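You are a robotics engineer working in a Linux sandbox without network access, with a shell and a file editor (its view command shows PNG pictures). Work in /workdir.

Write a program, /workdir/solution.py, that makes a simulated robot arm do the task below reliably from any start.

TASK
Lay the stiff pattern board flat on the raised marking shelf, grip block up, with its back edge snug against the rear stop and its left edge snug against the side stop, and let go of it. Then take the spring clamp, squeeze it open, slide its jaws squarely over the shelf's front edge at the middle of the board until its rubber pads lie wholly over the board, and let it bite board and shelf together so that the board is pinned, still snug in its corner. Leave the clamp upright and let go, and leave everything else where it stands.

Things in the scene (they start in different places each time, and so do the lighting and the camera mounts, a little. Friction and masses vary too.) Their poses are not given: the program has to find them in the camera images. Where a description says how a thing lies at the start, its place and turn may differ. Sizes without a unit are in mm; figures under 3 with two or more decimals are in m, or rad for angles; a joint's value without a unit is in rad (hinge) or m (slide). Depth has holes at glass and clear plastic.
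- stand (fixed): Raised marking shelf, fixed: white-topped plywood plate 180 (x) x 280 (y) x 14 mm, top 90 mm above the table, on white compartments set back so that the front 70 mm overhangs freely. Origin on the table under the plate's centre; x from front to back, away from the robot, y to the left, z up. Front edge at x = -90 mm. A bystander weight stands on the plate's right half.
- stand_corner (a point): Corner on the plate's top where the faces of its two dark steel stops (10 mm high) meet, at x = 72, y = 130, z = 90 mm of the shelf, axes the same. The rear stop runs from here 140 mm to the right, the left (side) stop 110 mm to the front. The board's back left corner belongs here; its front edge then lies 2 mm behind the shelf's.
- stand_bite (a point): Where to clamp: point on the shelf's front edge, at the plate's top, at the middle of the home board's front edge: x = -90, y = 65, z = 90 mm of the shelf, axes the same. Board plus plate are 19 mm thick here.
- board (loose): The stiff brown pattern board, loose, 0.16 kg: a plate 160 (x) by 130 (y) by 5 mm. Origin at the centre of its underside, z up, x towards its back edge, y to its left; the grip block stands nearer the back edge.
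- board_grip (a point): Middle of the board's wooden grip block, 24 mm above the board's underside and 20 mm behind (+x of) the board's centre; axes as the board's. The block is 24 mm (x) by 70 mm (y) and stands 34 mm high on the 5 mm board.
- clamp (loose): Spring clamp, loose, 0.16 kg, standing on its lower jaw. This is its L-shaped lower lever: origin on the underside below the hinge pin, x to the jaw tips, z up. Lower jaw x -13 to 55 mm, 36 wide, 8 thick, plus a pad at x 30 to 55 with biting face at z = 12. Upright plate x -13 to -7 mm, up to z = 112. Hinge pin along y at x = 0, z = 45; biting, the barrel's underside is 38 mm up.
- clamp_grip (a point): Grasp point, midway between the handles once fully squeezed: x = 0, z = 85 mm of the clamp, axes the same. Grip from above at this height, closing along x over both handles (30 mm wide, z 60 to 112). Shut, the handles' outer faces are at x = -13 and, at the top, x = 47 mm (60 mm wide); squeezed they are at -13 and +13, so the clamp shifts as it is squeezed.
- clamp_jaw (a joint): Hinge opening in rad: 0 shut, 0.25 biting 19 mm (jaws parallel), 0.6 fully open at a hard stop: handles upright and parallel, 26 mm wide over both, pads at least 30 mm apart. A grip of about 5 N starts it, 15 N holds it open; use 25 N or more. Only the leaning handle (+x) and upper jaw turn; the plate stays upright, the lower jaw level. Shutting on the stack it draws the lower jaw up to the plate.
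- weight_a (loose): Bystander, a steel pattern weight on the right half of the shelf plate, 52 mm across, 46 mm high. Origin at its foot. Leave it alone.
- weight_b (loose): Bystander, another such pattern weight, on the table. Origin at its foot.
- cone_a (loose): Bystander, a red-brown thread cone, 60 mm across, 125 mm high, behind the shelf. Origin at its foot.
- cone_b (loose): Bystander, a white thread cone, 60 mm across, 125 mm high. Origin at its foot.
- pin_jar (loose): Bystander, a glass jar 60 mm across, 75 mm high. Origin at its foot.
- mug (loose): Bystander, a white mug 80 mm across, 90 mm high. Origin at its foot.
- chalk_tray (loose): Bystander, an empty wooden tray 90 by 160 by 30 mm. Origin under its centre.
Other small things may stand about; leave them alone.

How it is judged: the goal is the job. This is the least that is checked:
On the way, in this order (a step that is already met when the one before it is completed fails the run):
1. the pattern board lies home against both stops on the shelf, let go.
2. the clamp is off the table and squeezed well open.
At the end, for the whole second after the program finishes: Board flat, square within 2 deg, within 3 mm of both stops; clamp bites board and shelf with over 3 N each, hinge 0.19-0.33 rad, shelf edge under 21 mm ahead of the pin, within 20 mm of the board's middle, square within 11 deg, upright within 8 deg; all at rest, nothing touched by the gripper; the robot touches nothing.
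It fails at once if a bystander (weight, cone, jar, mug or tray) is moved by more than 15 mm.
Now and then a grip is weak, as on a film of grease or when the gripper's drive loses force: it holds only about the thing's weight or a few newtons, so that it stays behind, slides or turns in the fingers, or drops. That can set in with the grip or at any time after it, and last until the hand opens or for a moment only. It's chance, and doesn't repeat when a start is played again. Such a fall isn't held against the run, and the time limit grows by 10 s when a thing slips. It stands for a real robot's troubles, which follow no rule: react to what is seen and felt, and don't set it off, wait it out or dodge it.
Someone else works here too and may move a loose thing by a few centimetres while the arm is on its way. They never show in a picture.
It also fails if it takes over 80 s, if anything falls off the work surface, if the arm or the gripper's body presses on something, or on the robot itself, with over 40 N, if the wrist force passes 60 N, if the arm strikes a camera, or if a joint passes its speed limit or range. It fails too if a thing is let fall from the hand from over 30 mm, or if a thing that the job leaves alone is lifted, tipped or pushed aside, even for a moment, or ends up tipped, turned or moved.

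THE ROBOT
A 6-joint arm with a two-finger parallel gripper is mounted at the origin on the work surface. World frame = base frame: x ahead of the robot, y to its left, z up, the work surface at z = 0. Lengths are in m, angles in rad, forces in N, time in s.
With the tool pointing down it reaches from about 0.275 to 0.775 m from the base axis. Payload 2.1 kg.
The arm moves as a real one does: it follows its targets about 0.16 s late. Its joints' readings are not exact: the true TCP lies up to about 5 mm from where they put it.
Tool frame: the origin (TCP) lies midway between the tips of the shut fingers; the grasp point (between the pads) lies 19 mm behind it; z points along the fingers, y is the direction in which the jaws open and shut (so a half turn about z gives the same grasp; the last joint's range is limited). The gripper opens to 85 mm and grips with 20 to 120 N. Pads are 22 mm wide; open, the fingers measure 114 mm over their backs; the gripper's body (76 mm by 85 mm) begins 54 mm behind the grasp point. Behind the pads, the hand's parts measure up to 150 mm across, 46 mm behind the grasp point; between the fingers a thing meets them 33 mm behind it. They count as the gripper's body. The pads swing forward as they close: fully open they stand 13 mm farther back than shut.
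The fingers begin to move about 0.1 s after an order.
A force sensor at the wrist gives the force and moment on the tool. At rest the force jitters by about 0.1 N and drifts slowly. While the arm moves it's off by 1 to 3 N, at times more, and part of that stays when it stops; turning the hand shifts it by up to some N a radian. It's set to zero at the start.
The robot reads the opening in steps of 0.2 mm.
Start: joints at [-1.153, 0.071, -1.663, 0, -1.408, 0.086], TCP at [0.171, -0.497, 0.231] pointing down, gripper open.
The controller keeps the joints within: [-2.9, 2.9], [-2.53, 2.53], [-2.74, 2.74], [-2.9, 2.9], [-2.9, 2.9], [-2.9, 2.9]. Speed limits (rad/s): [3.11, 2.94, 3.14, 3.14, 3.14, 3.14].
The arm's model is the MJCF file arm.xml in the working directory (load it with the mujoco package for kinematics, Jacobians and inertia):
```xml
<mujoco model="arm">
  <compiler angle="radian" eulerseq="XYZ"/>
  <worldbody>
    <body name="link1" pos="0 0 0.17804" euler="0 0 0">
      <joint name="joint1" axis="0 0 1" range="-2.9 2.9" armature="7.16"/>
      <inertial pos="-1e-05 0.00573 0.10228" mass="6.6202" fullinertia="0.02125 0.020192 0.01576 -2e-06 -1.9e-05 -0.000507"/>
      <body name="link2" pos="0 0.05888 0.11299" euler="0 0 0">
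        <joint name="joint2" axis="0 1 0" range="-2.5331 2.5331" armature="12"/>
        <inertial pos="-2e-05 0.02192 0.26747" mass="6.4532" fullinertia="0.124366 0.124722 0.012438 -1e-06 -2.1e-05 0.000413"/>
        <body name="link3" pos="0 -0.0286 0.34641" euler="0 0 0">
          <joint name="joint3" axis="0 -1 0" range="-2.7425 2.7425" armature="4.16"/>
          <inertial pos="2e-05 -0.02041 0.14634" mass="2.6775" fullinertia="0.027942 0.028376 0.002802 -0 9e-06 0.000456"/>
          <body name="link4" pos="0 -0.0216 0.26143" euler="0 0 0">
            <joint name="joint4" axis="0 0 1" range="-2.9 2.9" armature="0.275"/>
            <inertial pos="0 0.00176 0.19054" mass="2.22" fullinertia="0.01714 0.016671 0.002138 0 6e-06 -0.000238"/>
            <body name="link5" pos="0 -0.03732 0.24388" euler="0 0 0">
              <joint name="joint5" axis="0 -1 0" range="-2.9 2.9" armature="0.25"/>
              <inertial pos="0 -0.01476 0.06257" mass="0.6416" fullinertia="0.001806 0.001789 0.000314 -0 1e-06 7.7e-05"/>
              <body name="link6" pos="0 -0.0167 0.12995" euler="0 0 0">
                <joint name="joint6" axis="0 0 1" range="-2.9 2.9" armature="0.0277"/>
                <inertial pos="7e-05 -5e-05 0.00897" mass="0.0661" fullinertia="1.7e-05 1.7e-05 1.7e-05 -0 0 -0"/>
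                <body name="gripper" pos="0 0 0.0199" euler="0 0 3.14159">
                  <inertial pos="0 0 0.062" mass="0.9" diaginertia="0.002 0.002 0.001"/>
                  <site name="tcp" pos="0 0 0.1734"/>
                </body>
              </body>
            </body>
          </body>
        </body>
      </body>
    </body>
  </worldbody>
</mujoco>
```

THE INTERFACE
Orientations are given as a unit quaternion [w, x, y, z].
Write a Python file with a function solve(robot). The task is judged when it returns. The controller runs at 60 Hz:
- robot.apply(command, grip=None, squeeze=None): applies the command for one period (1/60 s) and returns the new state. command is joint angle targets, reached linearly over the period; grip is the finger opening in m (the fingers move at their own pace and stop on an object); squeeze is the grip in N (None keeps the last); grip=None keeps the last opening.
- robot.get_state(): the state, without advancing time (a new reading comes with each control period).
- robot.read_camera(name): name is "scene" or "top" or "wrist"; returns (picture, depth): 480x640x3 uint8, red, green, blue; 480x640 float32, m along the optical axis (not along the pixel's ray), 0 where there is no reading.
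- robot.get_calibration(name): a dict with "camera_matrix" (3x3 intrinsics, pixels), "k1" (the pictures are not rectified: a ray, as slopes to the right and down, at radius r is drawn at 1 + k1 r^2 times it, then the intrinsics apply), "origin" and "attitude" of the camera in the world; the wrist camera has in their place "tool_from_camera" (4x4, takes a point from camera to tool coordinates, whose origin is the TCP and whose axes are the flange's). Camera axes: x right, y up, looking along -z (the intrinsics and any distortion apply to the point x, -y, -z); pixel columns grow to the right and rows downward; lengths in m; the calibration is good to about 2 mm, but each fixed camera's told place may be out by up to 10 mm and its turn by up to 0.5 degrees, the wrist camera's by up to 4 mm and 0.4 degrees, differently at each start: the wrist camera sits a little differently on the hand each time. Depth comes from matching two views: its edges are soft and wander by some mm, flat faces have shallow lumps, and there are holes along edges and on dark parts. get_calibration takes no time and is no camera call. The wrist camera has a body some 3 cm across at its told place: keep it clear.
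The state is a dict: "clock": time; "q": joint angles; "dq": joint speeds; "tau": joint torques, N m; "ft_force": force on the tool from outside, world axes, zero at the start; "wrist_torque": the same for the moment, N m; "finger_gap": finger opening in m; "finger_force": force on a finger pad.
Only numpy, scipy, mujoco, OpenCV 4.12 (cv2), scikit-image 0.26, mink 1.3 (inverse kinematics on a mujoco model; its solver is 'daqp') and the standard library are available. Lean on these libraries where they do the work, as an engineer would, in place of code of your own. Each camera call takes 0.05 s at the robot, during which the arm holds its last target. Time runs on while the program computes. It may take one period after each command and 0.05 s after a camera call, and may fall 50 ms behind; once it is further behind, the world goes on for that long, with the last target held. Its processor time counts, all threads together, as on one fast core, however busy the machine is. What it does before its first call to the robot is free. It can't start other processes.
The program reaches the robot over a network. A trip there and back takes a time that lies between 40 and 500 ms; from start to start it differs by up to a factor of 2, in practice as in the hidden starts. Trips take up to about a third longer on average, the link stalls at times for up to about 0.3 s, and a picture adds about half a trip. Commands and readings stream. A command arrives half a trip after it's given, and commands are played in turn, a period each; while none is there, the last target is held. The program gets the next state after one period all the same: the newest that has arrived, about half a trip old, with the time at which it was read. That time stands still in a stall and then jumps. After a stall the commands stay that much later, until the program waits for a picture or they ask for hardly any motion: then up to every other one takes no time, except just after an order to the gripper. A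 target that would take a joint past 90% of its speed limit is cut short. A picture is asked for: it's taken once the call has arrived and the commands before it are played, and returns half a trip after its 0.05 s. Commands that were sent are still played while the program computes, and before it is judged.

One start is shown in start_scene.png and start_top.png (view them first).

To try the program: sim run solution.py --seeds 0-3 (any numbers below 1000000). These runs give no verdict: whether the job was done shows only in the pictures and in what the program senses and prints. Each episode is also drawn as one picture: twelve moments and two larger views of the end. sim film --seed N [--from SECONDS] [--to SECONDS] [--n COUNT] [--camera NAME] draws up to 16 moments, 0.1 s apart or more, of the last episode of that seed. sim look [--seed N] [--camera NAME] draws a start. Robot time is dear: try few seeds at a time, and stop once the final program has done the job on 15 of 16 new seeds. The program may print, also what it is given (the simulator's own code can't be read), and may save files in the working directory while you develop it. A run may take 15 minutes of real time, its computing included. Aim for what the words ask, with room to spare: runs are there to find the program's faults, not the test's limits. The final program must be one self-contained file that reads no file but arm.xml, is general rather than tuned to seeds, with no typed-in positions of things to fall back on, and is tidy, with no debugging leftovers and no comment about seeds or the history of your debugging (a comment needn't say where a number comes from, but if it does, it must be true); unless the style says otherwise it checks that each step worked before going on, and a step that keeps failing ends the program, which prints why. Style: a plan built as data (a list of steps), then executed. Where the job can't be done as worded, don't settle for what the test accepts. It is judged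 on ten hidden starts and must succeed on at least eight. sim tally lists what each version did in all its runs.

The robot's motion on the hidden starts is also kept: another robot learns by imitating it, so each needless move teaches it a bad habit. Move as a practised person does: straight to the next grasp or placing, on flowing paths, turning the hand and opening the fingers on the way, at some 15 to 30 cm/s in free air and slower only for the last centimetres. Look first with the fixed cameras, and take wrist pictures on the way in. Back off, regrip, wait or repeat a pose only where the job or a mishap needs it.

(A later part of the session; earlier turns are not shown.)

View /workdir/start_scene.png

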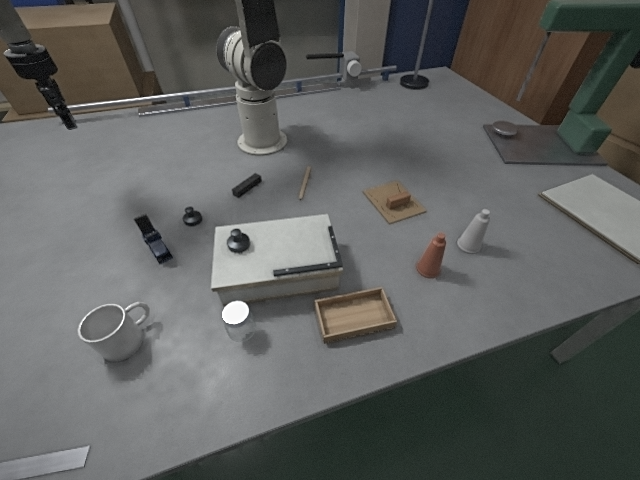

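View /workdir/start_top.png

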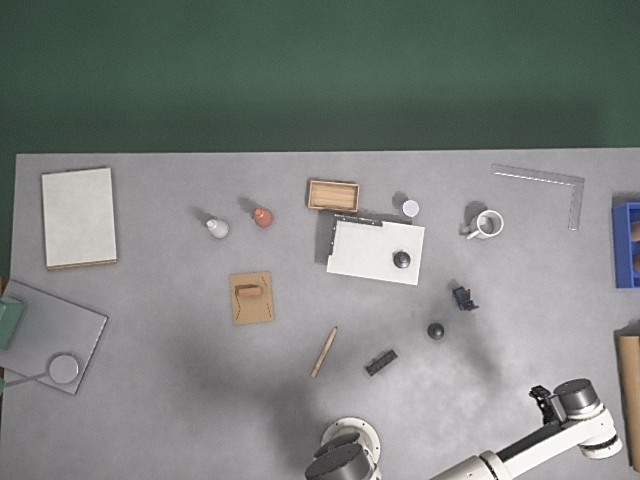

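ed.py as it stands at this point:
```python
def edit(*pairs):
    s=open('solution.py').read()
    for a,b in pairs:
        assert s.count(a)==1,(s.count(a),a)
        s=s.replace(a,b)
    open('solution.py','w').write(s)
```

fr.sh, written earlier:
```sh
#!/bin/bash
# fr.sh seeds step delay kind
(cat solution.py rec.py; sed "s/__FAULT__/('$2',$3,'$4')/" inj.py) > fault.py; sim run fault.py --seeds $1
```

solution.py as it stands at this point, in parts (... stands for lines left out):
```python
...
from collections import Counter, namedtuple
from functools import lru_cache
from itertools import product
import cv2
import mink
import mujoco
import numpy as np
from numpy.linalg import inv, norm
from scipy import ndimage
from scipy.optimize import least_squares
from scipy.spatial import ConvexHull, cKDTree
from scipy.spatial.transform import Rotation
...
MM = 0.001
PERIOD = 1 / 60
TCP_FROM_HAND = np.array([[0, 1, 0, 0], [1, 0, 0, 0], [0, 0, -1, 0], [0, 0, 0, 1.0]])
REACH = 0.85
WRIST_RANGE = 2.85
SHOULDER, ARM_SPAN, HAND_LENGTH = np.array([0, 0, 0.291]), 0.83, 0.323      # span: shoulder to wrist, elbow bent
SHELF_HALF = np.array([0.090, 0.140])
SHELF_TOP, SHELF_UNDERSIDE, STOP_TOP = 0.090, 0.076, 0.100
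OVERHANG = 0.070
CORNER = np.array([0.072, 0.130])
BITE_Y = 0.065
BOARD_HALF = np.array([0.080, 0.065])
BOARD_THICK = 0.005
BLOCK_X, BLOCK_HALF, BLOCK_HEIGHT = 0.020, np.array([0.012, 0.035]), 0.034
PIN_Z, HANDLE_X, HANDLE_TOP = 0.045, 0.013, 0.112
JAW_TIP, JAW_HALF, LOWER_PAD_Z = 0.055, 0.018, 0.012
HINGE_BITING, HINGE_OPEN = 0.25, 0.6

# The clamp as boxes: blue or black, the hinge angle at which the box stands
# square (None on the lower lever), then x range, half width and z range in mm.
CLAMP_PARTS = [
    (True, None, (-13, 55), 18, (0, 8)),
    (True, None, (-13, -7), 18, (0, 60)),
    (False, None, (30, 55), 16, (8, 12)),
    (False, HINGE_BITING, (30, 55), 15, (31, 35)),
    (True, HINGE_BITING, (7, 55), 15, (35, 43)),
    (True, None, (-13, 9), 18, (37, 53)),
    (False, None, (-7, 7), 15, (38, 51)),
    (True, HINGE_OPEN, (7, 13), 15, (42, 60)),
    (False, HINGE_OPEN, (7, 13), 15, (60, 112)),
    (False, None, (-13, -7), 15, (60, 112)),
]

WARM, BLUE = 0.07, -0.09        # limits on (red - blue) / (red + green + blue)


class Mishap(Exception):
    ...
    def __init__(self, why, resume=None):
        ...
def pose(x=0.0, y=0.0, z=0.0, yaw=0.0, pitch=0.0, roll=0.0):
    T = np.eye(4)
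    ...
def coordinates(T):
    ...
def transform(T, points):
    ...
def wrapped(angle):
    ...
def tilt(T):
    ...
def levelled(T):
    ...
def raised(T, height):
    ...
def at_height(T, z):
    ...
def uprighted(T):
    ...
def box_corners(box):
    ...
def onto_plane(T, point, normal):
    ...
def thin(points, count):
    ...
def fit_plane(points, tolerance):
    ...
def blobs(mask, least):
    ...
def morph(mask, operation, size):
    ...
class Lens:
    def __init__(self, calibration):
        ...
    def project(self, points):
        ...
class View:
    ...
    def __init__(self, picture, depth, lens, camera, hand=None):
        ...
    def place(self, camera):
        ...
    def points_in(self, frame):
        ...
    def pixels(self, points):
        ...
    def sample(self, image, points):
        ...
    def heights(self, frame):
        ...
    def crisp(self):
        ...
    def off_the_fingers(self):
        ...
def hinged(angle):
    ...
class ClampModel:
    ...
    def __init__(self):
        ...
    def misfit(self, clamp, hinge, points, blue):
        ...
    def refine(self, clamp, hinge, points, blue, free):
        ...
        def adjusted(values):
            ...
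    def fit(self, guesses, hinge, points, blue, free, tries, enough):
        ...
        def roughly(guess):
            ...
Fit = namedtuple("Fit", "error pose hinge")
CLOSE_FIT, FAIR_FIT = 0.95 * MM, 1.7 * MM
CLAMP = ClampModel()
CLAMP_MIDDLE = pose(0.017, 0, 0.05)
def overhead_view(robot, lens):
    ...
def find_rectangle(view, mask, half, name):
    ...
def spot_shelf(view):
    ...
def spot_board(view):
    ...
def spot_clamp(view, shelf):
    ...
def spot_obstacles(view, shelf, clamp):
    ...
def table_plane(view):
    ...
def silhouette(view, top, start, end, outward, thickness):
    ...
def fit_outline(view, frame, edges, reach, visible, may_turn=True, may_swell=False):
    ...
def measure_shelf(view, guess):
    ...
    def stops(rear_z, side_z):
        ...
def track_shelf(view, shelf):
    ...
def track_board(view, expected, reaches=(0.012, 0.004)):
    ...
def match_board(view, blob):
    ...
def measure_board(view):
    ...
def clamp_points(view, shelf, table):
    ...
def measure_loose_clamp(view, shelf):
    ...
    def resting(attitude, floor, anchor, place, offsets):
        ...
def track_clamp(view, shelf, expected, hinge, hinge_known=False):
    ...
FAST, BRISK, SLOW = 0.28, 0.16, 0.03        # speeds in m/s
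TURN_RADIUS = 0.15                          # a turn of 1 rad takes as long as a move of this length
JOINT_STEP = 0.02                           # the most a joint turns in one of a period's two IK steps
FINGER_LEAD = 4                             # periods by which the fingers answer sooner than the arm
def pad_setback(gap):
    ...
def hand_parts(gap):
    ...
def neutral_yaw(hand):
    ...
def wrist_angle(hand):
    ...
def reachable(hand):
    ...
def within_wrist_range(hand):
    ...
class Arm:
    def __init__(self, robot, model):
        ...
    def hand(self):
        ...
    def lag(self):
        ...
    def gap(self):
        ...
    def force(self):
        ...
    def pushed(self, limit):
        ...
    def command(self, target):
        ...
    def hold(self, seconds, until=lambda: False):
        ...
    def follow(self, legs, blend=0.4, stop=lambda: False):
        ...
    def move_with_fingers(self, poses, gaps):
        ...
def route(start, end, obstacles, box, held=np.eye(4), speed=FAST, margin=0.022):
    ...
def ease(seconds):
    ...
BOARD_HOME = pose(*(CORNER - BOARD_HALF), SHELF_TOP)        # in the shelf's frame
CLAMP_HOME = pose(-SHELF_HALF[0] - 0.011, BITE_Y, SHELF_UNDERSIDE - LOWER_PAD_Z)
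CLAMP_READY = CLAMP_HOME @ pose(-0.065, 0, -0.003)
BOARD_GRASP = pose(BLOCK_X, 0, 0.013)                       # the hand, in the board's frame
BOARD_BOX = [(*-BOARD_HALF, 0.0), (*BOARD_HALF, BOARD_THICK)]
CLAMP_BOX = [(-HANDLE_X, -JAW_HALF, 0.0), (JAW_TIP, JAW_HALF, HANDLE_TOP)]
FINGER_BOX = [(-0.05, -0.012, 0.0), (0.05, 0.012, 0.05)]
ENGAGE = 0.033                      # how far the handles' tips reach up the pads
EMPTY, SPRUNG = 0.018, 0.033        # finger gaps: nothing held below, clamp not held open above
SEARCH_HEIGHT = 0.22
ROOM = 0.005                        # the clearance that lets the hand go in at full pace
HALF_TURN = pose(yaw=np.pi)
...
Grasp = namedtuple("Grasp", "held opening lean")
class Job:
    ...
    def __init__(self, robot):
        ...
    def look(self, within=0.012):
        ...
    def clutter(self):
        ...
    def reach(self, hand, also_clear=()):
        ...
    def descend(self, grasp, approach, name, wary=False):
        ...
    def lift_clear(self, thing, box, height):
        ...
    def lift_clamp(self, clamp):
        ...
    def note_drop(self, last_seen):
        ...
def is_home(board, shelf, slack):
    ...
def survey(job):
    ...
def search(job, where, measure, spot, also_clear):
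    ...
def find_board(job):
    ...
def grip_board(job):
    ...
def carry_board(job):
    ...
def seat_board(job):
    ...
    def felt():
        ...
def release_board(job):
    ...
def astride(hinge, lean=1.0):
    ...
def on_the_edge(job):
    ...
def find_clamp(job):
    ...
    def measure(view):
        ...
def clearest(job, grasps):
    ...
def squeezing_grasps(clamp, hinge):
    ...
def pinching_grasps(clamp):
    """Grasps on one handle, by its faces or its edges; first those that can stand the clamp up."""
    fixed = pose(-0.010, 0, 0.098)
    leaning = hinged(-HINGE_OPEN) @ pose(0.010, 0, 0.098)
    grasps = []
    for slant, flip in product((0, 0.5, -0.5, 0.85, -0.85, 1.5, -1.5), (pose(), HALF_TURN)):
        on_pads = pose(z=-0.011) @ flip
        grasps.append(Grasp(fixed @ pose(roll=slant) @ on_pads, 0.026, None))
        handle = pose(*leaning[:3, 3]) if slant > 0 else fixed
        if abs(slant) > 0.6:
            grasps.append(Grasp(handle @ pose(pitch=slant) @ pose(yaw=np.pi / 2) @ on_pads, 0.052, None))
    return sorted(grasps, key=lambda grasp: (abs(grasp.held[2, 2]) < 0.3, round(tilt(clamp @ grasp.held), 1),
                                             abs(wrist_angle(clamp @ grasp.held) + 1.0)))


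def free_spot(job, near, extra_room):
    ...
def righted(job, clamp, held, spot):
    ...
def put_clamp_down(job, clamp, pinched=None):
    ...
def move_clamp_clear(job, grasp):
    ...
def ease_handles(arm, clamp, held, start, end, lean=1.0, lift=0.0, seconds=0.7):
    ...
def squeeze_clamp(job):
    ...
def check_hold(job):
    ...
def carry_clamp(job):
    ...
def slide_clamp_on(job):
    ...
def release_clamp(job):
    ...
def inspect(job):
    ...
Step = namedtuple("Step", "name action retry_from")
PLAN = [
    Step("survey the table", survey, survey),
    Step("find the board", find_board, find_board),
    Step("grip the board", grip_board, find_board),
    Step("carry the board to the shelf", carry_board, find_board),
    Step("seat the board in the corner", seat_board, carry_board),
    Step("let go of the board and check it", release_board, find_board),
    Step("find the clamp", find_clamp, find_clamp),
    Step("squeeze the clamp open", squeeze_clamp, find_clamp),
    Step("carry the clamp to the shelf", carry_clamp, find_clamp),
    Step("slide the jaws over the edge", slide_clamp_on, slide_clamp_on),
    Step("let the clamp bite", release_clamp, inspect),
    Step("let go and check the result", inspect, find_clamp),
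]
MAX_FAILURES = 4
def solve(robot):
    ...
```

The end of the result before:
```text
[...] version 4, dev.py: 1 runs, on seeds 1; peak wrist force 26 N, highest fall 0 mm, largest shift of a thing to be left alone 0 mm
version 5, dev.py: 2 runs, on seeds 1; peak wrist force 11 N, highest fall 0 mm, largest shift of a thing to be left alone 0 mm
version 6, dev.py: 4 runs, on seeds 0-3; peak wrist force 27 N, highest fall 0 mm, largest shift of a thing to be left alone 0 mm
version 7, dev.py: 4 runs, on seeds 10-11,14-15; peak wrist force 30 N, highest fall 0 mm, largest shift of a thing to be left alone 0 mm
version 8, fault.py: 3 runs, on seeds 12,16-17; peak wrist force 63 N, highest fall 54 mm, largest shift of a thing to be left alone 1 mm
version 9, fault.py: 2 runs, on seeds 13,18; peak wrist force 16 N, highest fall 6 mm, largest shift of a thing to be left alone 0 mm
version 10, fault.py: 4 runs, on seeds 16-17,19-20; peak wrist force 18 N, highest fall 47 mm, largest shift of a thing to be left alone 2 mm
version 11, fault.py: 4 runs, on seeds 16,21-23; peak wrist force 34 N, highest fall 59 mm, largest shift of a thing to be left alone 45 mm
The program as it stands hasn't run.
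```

```bash
cd /workdir && sed -n 940,1012p solution.py; cat inj.py | head -5; cat lg.py
```

```bash
cd /workdir && ./fr.sh 21 carry_clamp 0.9 drop 2>&1 | grep -v -e File -e '^ *[~^]'
```

```text
        job.board = job.note_drop(job.board)
        raise Mishap("the board slipped out of the fingers")


def seat_board(job):
    """Measure board and shelf in one picture, lower the board and press it into the corner."""
    arm = job.arm
    view = job.look(within=0.003)
    job.board = view.hand @ inv(job.held)
    board = track_board(view, job.board)
    if board is None or norm((board - job.board)[:3, 3]) > 0.008:
        board = measure_board(view)
    if arm.gap < EMPTY:
        job.lost = True
        raise Mishap("the board slipped out of the fingers", find_board)
    if board is None:
        raise Mishap("the wrist camera does not show the board in the hand")
    shelf, job.held = measure_shelf(view, job.shelf), inv(board) @ view.hand
    top_camera_error = pose(*(shelf - job.shelf)[:2, 3])
    job.shelf, job.clamp = shelf, top_camera_error @ job.clamp
    job.obstacles = transform(top_camera_error, job.obstacles)
    print("  held", (coordinates(job.held) * 1000).round(1))
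    home, free = job.shelf @ BOARD_HOME, arm.force

    def felt():
        return (free - arm.force) @ home[:3, :2] > 1.2

    press, blocked = np.array([MM, MM]), arm.pushed(14)
    legs = [(home @ pose(-0.007, -0.007, 0.012) @ job.held, 0.10),
            (home @ pose(-0.003, -0.003, 0.5 * MM) @ job.held, SLOW)]
    for _ in range(3):
        legs.append((home @ pose(*press, 0.2 * MM) @ job.held, 0.015))
        if not arm.follow(legs, 0.3, stop=lambda: blocked() or arm.gap < EMPTY):
            break
        if arm.hold(0.4, until=lambda: felt().all()):
            break
        press, legs = press + 1.2 * MM * ~felt(), []
    if blocked():
        arm.follow([(arm.hand(), BRISK)], 0.1)
    print("  press", press, ((arm.force - free) @ home[:3, :3]).round(1))


def release_board(job):
    arm = job.arm
    arm.hold(0.1)
    arm.grip = 0.060
    arm.hold(1.2, until=lambda: arm.gap > 2 * BLOCK_HALF[0] + 0.002)
    view = job.look()
    job.shelf = track_shelf(view, job.shelf)
    job.board = job.shelf @ BOARD_HOME
    if not is_home(track_board(view, job.board), job.shelf, 1.5 * MM):
        raise Mishap("the board does not lie snug in the corner")
    job.lost = False


def astride(hinge, lean=1.0):
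    """The hand's pose on the clamp, with a handle's tip on each pad, and the finger gap.

    At full lean the hand halves the angle between the handles. Their tips then keep
    their places on the pads as the clamp opens or shuts, and nothing has to slide.
    """
    fixed = np.array([-HANDLE_X, 0, HANDLE_TOP])
    leaning = transform(hinged(hinge - HINGE_OPEN), [HANDLE_X, 0, HANDLE_TOP])
    between = pose(*(fixed + leaning) / 2, pitch=lean * (HINGE_OPEN - hinge) / 2)
    gap = (leaning - fixed) @ between[:3, 0]
    return between @ pose(z=-ENGAGE - pad_setback(gap) + (1 - lean) * 0.004), gap


def on_the_edge(job):
    """Whether the clamp, as last seen, hangs on the shelf's front edge."""
    off = inv(job.shelf @ CLAMP_HOME) @ job.clamp
    return -0.05 < off[0, 3] < 0.03 and abs(off[2, 3]) < 0.025 and tilt(off) < 0.6



_fault = __FAULT__
class Inj:
    """kind 'drop': open the fingers briefly; 'weak': hold them at a wide gap until the program opens them."""
import sys,pickle,glob,os,numpy as np,mujoco,cv2
m=mujoco.MjModel.from_xml_path('arm.xml');d=mujoco.MjData(m)
def fk(q): d.qpos[:]=q;mujoco.mj_kinematics(m,d);return d.site_xpos[0].copy()
f=max(glob.glob('data/r*'),key=os.path.getmtime) if sys.argv[1]=='-' else f'data/r{sys.argv[1]}.pkl'
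log,pics=pickle.load(open(f,'rb'))
np.set_printoptions(suppress=True,linewidth=200,formatter={'float':lambda x:f'{x:7.1f}'})
if len(sys.argv)>2:
  t0,t1,st=float(sys.argv[2]),float(sys.argv[3]),int(sys.argv[4])
  for q,g,sq,s in log[::st]:
    if t0<=s['clock']<=t1: print(f"{s['clock']:6.2f}",fk(q)*1000,fk(s['q'])*1000,s['ft_force'],f"g {g*1000:4.1f} {s['finger_gap']*1000:5.1f} ff {s['finger_force']:5.1f}")
else:
  ims=[p[1][0][...,::-1].copy() for p in pics if p[0]=='wrist']
  for i,p in zip(ims,[p for p in pics if p[0]=='wrist']): cv2.putText(i,f"{p[4]['clock']:.1f}",(5,25),0,.8,(0,255,255),2)
  while len(ims)%3: ims.append(ims[0]*0)
  cv2.imwrite('pics/a.png',np.vstack([np.hstack(ims[i:i+3]) for i in range(0,len(ims),3)]))
```

```text
seed 21: ran (21.51 s, 1.07 s of it while the program computed)
  peaks (forces smoothed over 0.04 s; joint_speed as a share of its limit): {'wrist_N': 14.09, 'joint_speed': 0.45}
  printed:
      clamp evidence 1.3942028867241778
      held [19.2 -0.2 14.8  3.   5.3  0.2]
      press [0.001 0.001] [-3.9 -1.2  0.8]
      board off [-0.3  0.9 -0.2  4.8  0.6 -0.8]
      clamp 0.7 [ 0.551  0.343  0.004  0.352 -0.009  0.001] 0.0
      room 0.027591452582361467 (0.082, 1.0)
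    16.1 s, carry the clamp to the shelf: the grip does not hold the clamp open
      clamp 0.73 [0.405 0.211 0.063 1.964 1.494 2.917] 0.0
      room -0.008649007291051856 (0.052, None)
    17.2 s, squeeze the clamp open: the hand has no room to get at the clamp
      clamp 0.82 [0.404 0.21  0.06  2.102 1.487 3.063] 0.0
      room -0.00905870606562283 (0.052, None)
    18.2 s, squeeze the clamp open: the hand has no room to get at the clamp
      clamp 0.9 [0.407 0.212 0.06  2.049 1.487 3.056] 0.0
      room -0.009461753506538485 (0.052, None)
    19.1 s, squeeze the clamp open: the hand has no room to get at the clamp
      clamp 0.83 [0.405 0.213 0.06  2.02  1.487 3.067] 0.0
      room -0.009117375559833666 (0.052, None)
    19.9 s, squeeze the clamp open: the hand has no room to get at the clamp
    Giving up: 'squeeze the clamp open' failed 4 times.
    saved data/r32394.pkl
seed 21 drawn, picture: /workdir/pics/film_35_21.png
1 run
```

View /workdir/pics/film_35_21.png

```bash
cd /workdir && python lg.py 32394
```

View /workdir/pics/a.png

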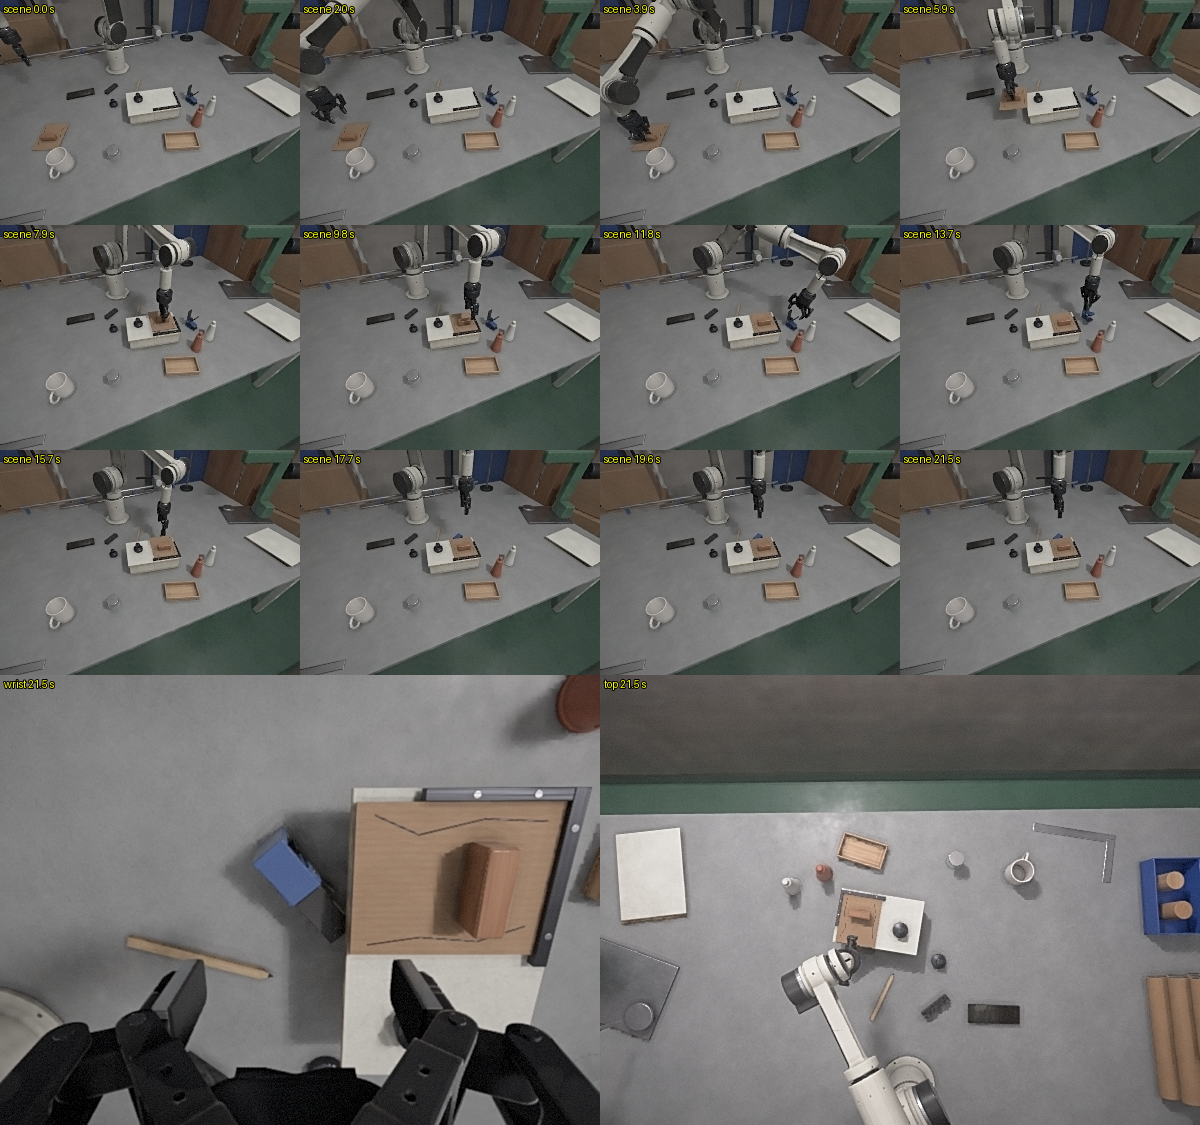

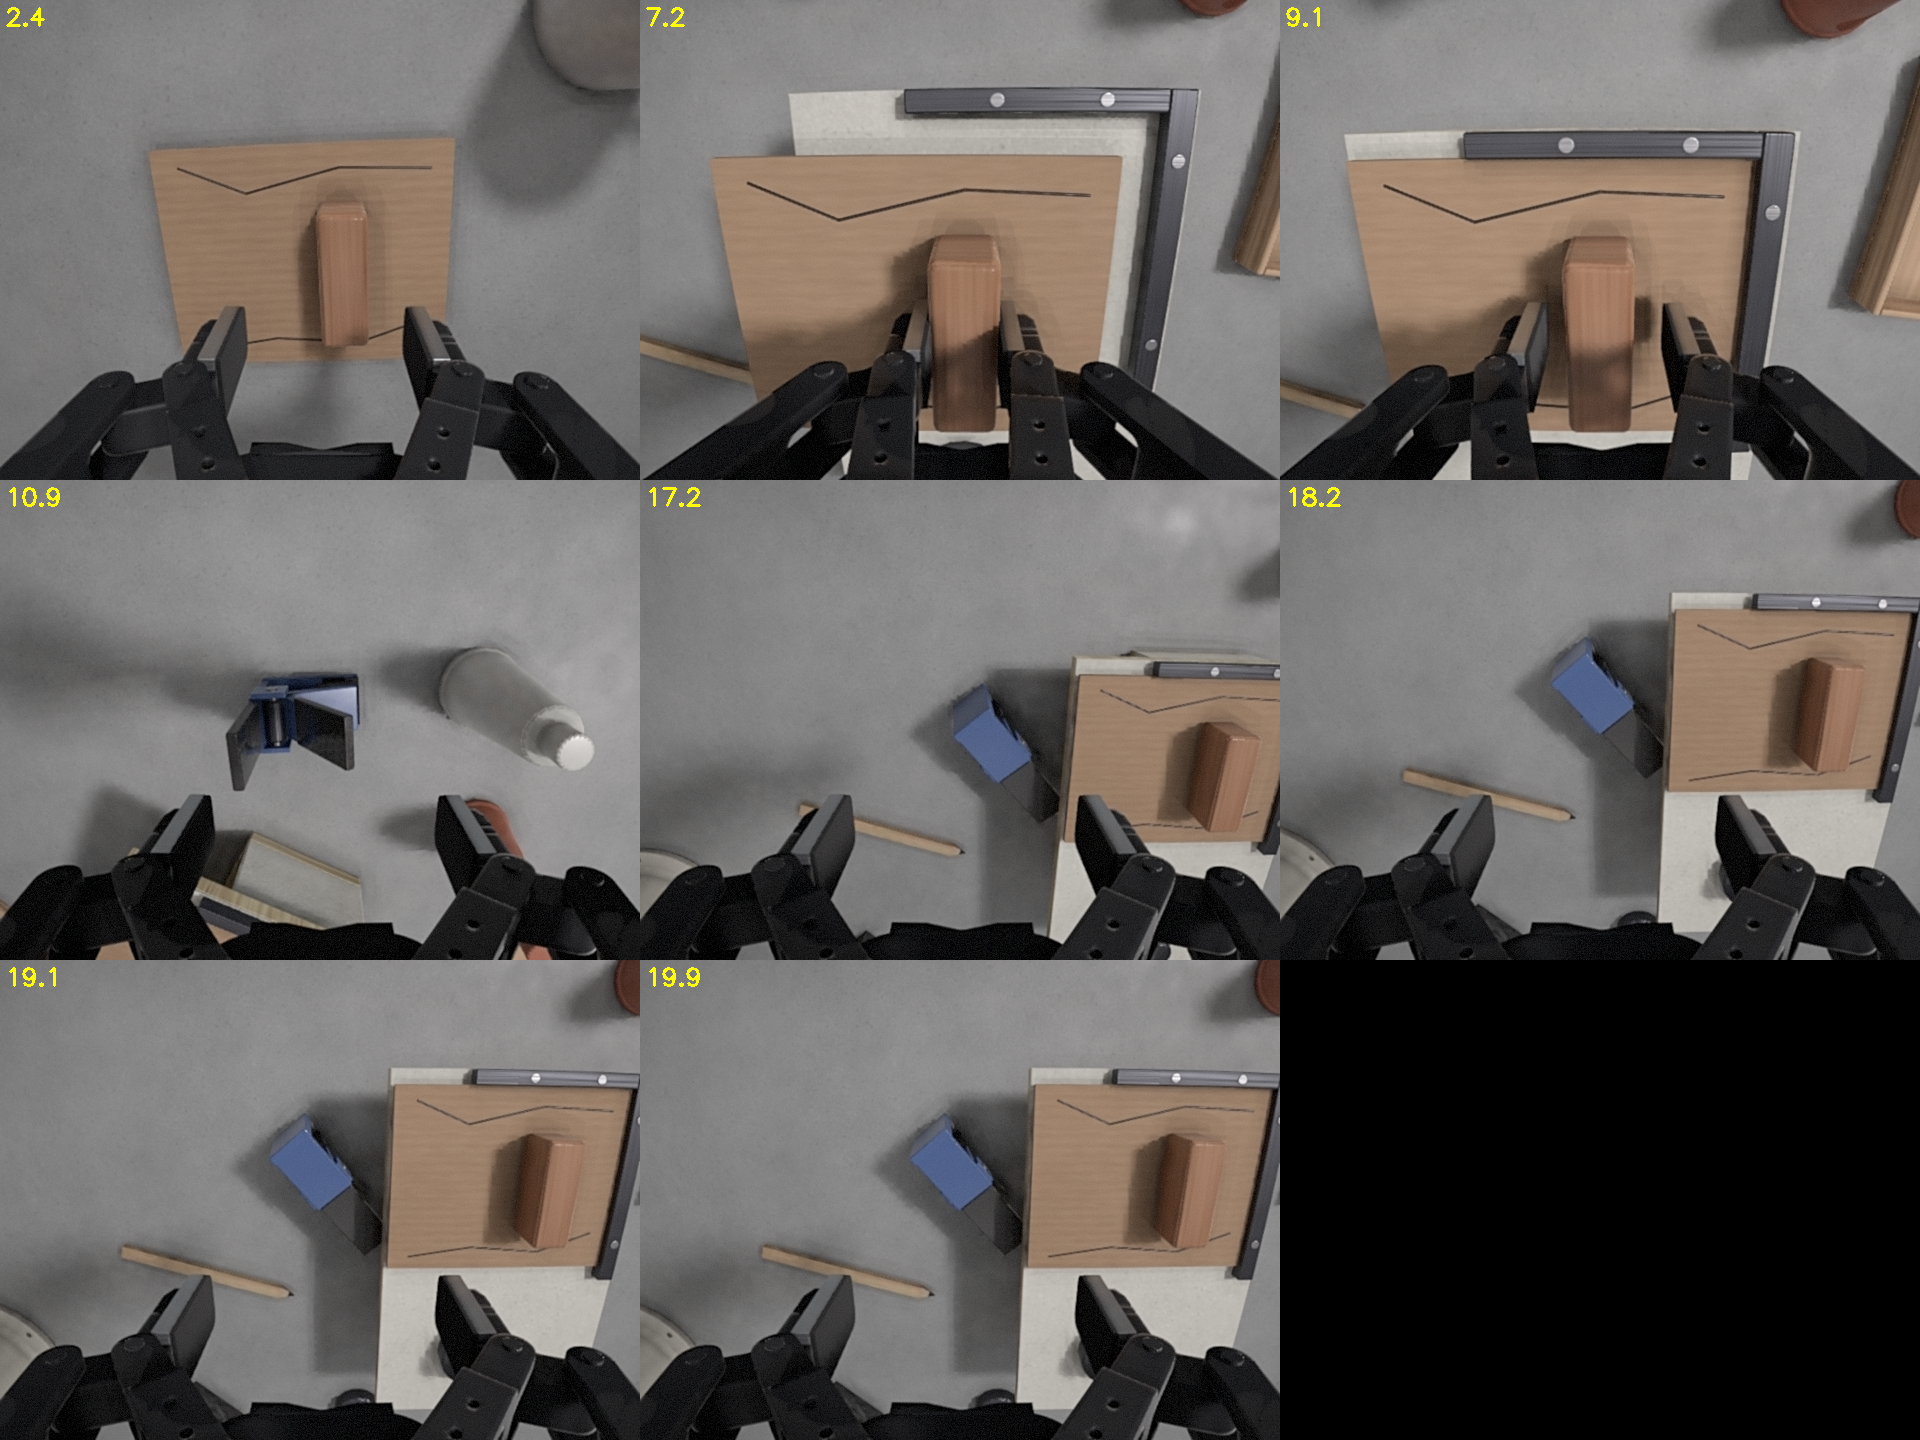

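```bash
cd /workdir && python - <<'E'
from ed import edit
edit(('''    """Grasps on one handle, by its faces or its edges; first those that can stand the clamp up."""
''','''    """Grasps on one handle or across the hinge; first those that can stand the clamp up."""
'''),
('''        handle = pose(*leaning[:3, 3]) if slant > 0 else fixed
        if abs(slant) > 0.6:
            grasps.append(Grasp(handle @ pose(pitch=slant) @ pose(yaw=np.pi / 2) @ on_pads, 0.052, None))
''','''        if abs(slant) > 0.6:
            for place in [pose(*leaning[:3, 3])] if slant > 0 else [fixed, pose(-0.005, 0, PIN_Z - 0.005)]:
                grasps.append(Grasp(place @ pose(pitch=slant, roll=0) @ pose(yaw=np.pi / 2) @ on_pads, 0.054, None))
'''.replace(", roll=0","")),
("(True, None, (-13, -7), 18, (0, 60)),","(True, None, (-13, -7), 18, (0, 54)),"),
("(False, None, (-13, -7), 15, (60, 112)),","(False, None, (-13, -7), 15, (54, 112)),"))
E
./fr.sh 21 carry_clamp 0.9 drop 2>&1 | grep -v -e File -e '^ *[~^]'; ./fr.sh 24 carry_clamp 0.9 weak 2>&1 | grep -v -e File -e '^ *[~^]';  ./fr.sh 25 slide_clamp_on 1.6 weak 2>&1 | grep -v -e File -e '^ *[~^]'
```

```text
seed 21: ran (44.63 s, 1.77 s of it while the program computed)
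  peaks (forces smoothed over 0.04 s; joint_speed as a share of its limit): {'wrist_N': 32.59, 'joint_speed': 0.53}
  printed:
      clamp evidence 1.3942028867241778
      held [19.2 -0.2 14.7  3.   6.1  1.6]
      press [0.001 0.001] [-2.8 -1.3  0.4]
      board off [-0.1  0.6 -0.2  4.6  0.2 -0.1]
      clamp 0.81 [ 0.551  0.344  0.004  0.347 -0.009  0.001] 0.0
      room 0.027823353700322143 (0.082, 1.0)
    16.1 s, carry the clamp to the shelf: the grip does not hold the clamp open
      clamp evidence 7.295127912068073
      clamp 1.1 [ 0.406  0.23   0.053 -0.934  0.676  0.047] 0.0
      room 0.02209219532170796 (0.054, None)
    29.7 s, squeeze the clamp open: the clamp first had to be stood on a free spot
      clamp 1.03 [ 0.413  0.232  0.05  -1.047  0.684  0.05 ] 0.0
      room 0.019406044503155404 (0.054, None)
    35.8 s, squeeze the clamp open: the clamp first had to be stood on a free spot
      clamp 0.6 [0.428 0.231 0.058 1.677 1.475 2.989] 0.0
      room -0.0008041756838291399 (0.054, None)
    39.5 s, squeeze the clamp open: the fingers met something on the way to the clamp
      clamp 0.58 [0.429 0.23  0.061 1.737 1.491 3.082] 0.0
      room -0.0011466118012428278 (0.054, None)
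    43.2 s, squeeze the clamp open: the fingers met something on the way to the clamp
    Giving up: 'squeeze the clamp open' failed 4 times.
    saved data/r942.pkl
seed 21 drawn, picture: /workdir/pics/film_36_21.png
1 run
seed 24: ran (29.08 s, 0.29 s of it while the program computed)
  peaks (forces smoothed over 0.04 s; joint_speed as a share of its limit): {'wrist_N': 11.2, 'joint_speed': 0.37}; upsets: ['board was moved 35 mm at 3.0 s']
  printed:
      clamp evidence 3.3945873103759907
      held [22.4  2.5 13.8  0.1 -2.5 -2.8]
      press [0.001 0.001] [-4.7 -1.8  4.6]
      board off [ 0.3 -0.5  0.3 -1.1 -0.6  1.3]
      clamp 0.7 [ 0.538 -0.295  0.001  0.201 -0.    -0.002] 0.0
      room 0.06373558819402732 (0.082, 1.0)
    18.0 s, carry the clamp to the shelf: the grip does not hold the clamp open
      clamp 0.73 [ 0.385 -0.206 -0.     0.114 -0.025 -0.002] 0.0
      room 0.04018740894340767 (0.082, 1.0)
      in hand 0.63 [ -1.6   0.3   0.8  -3.1   4.9 -13.3] 0.6
      board off [ 1.   0.9  0.5 -1.4 -0.5  1.1]
      clamp off 0.78 [  0.9   2.1  -0.3 -31.1   6.   -2.9] 0.25
      board off [ 0.1 -0.2 -0.3 -2.8 -1.1 -1.7]
    27.6 s: the board is pinned in its corner.
    saved data/r1903.pkl
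seed 24 drawn, picture: /workdir/pics/film_37_24.png
1 run
seed 25: ran (33.15 s, 0.35 s of it while the program computed)
  peaks (forces smoothed over 0.04 s; joint_speed as a share of its limit): {'wrist_N': 11.98, 'joint_speed': 0.3}
  printed:
      clamp evidence 0.6542491071202137
    6.3 s, carry the board to the shelf: the board slipped out of the fingers
      held [21.9  1.6 14.4  1.3 -3.1 -3.5]
      press [0.001 0.001] [-5.7 -2.1  2.6]
      board off [-0.2  0.6  0.2 -2.  -0.1  1.4]
      clamp 0.65 [ 0.363 -0.45   0.003  0.546  0.005 -0.002] 0.0
      room 0.06299273088193681 (0.082, 1.0)
      in hand 0.65 [-1.2  3.3 -0.8 -0.8  1.1 14.5] 0.6
      board off [ 0.7  0.8 -0.2 -2.7  0.3 -0.4]
    22.9 s, slide the jaws over the edge: the grip gave way with the jaws on the shelf
      clamp off 0.74 [ -7.9   2.9  -0.1 -24.9  -3.7  24.8] 0.25
    24.3 s, let go and check the result: the clamp does not bite squarely and deep enough
      room 0.03647153856836636 (0.082, 1.0)
      in hand 0.66 [ -0.5  -2.3  -0.5  -2.4   0.7 -36.5] 0.6
      board off [-0.2  1.3 -0.4  2.9  1.2 -0.7]
      clamp off 0.74 [ -0.    2.7  -0.2 -19.   -5.5  28.2] 0.25
      board off [-0.4 -0.   0.5 -0.  -2.3  0.3]
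    31.7 s: the board is pinned in its corner.
    saved data/r2852.pkl
seed 25 drawn, picture: /workdir/pics/film_38_25.png
1 run
```

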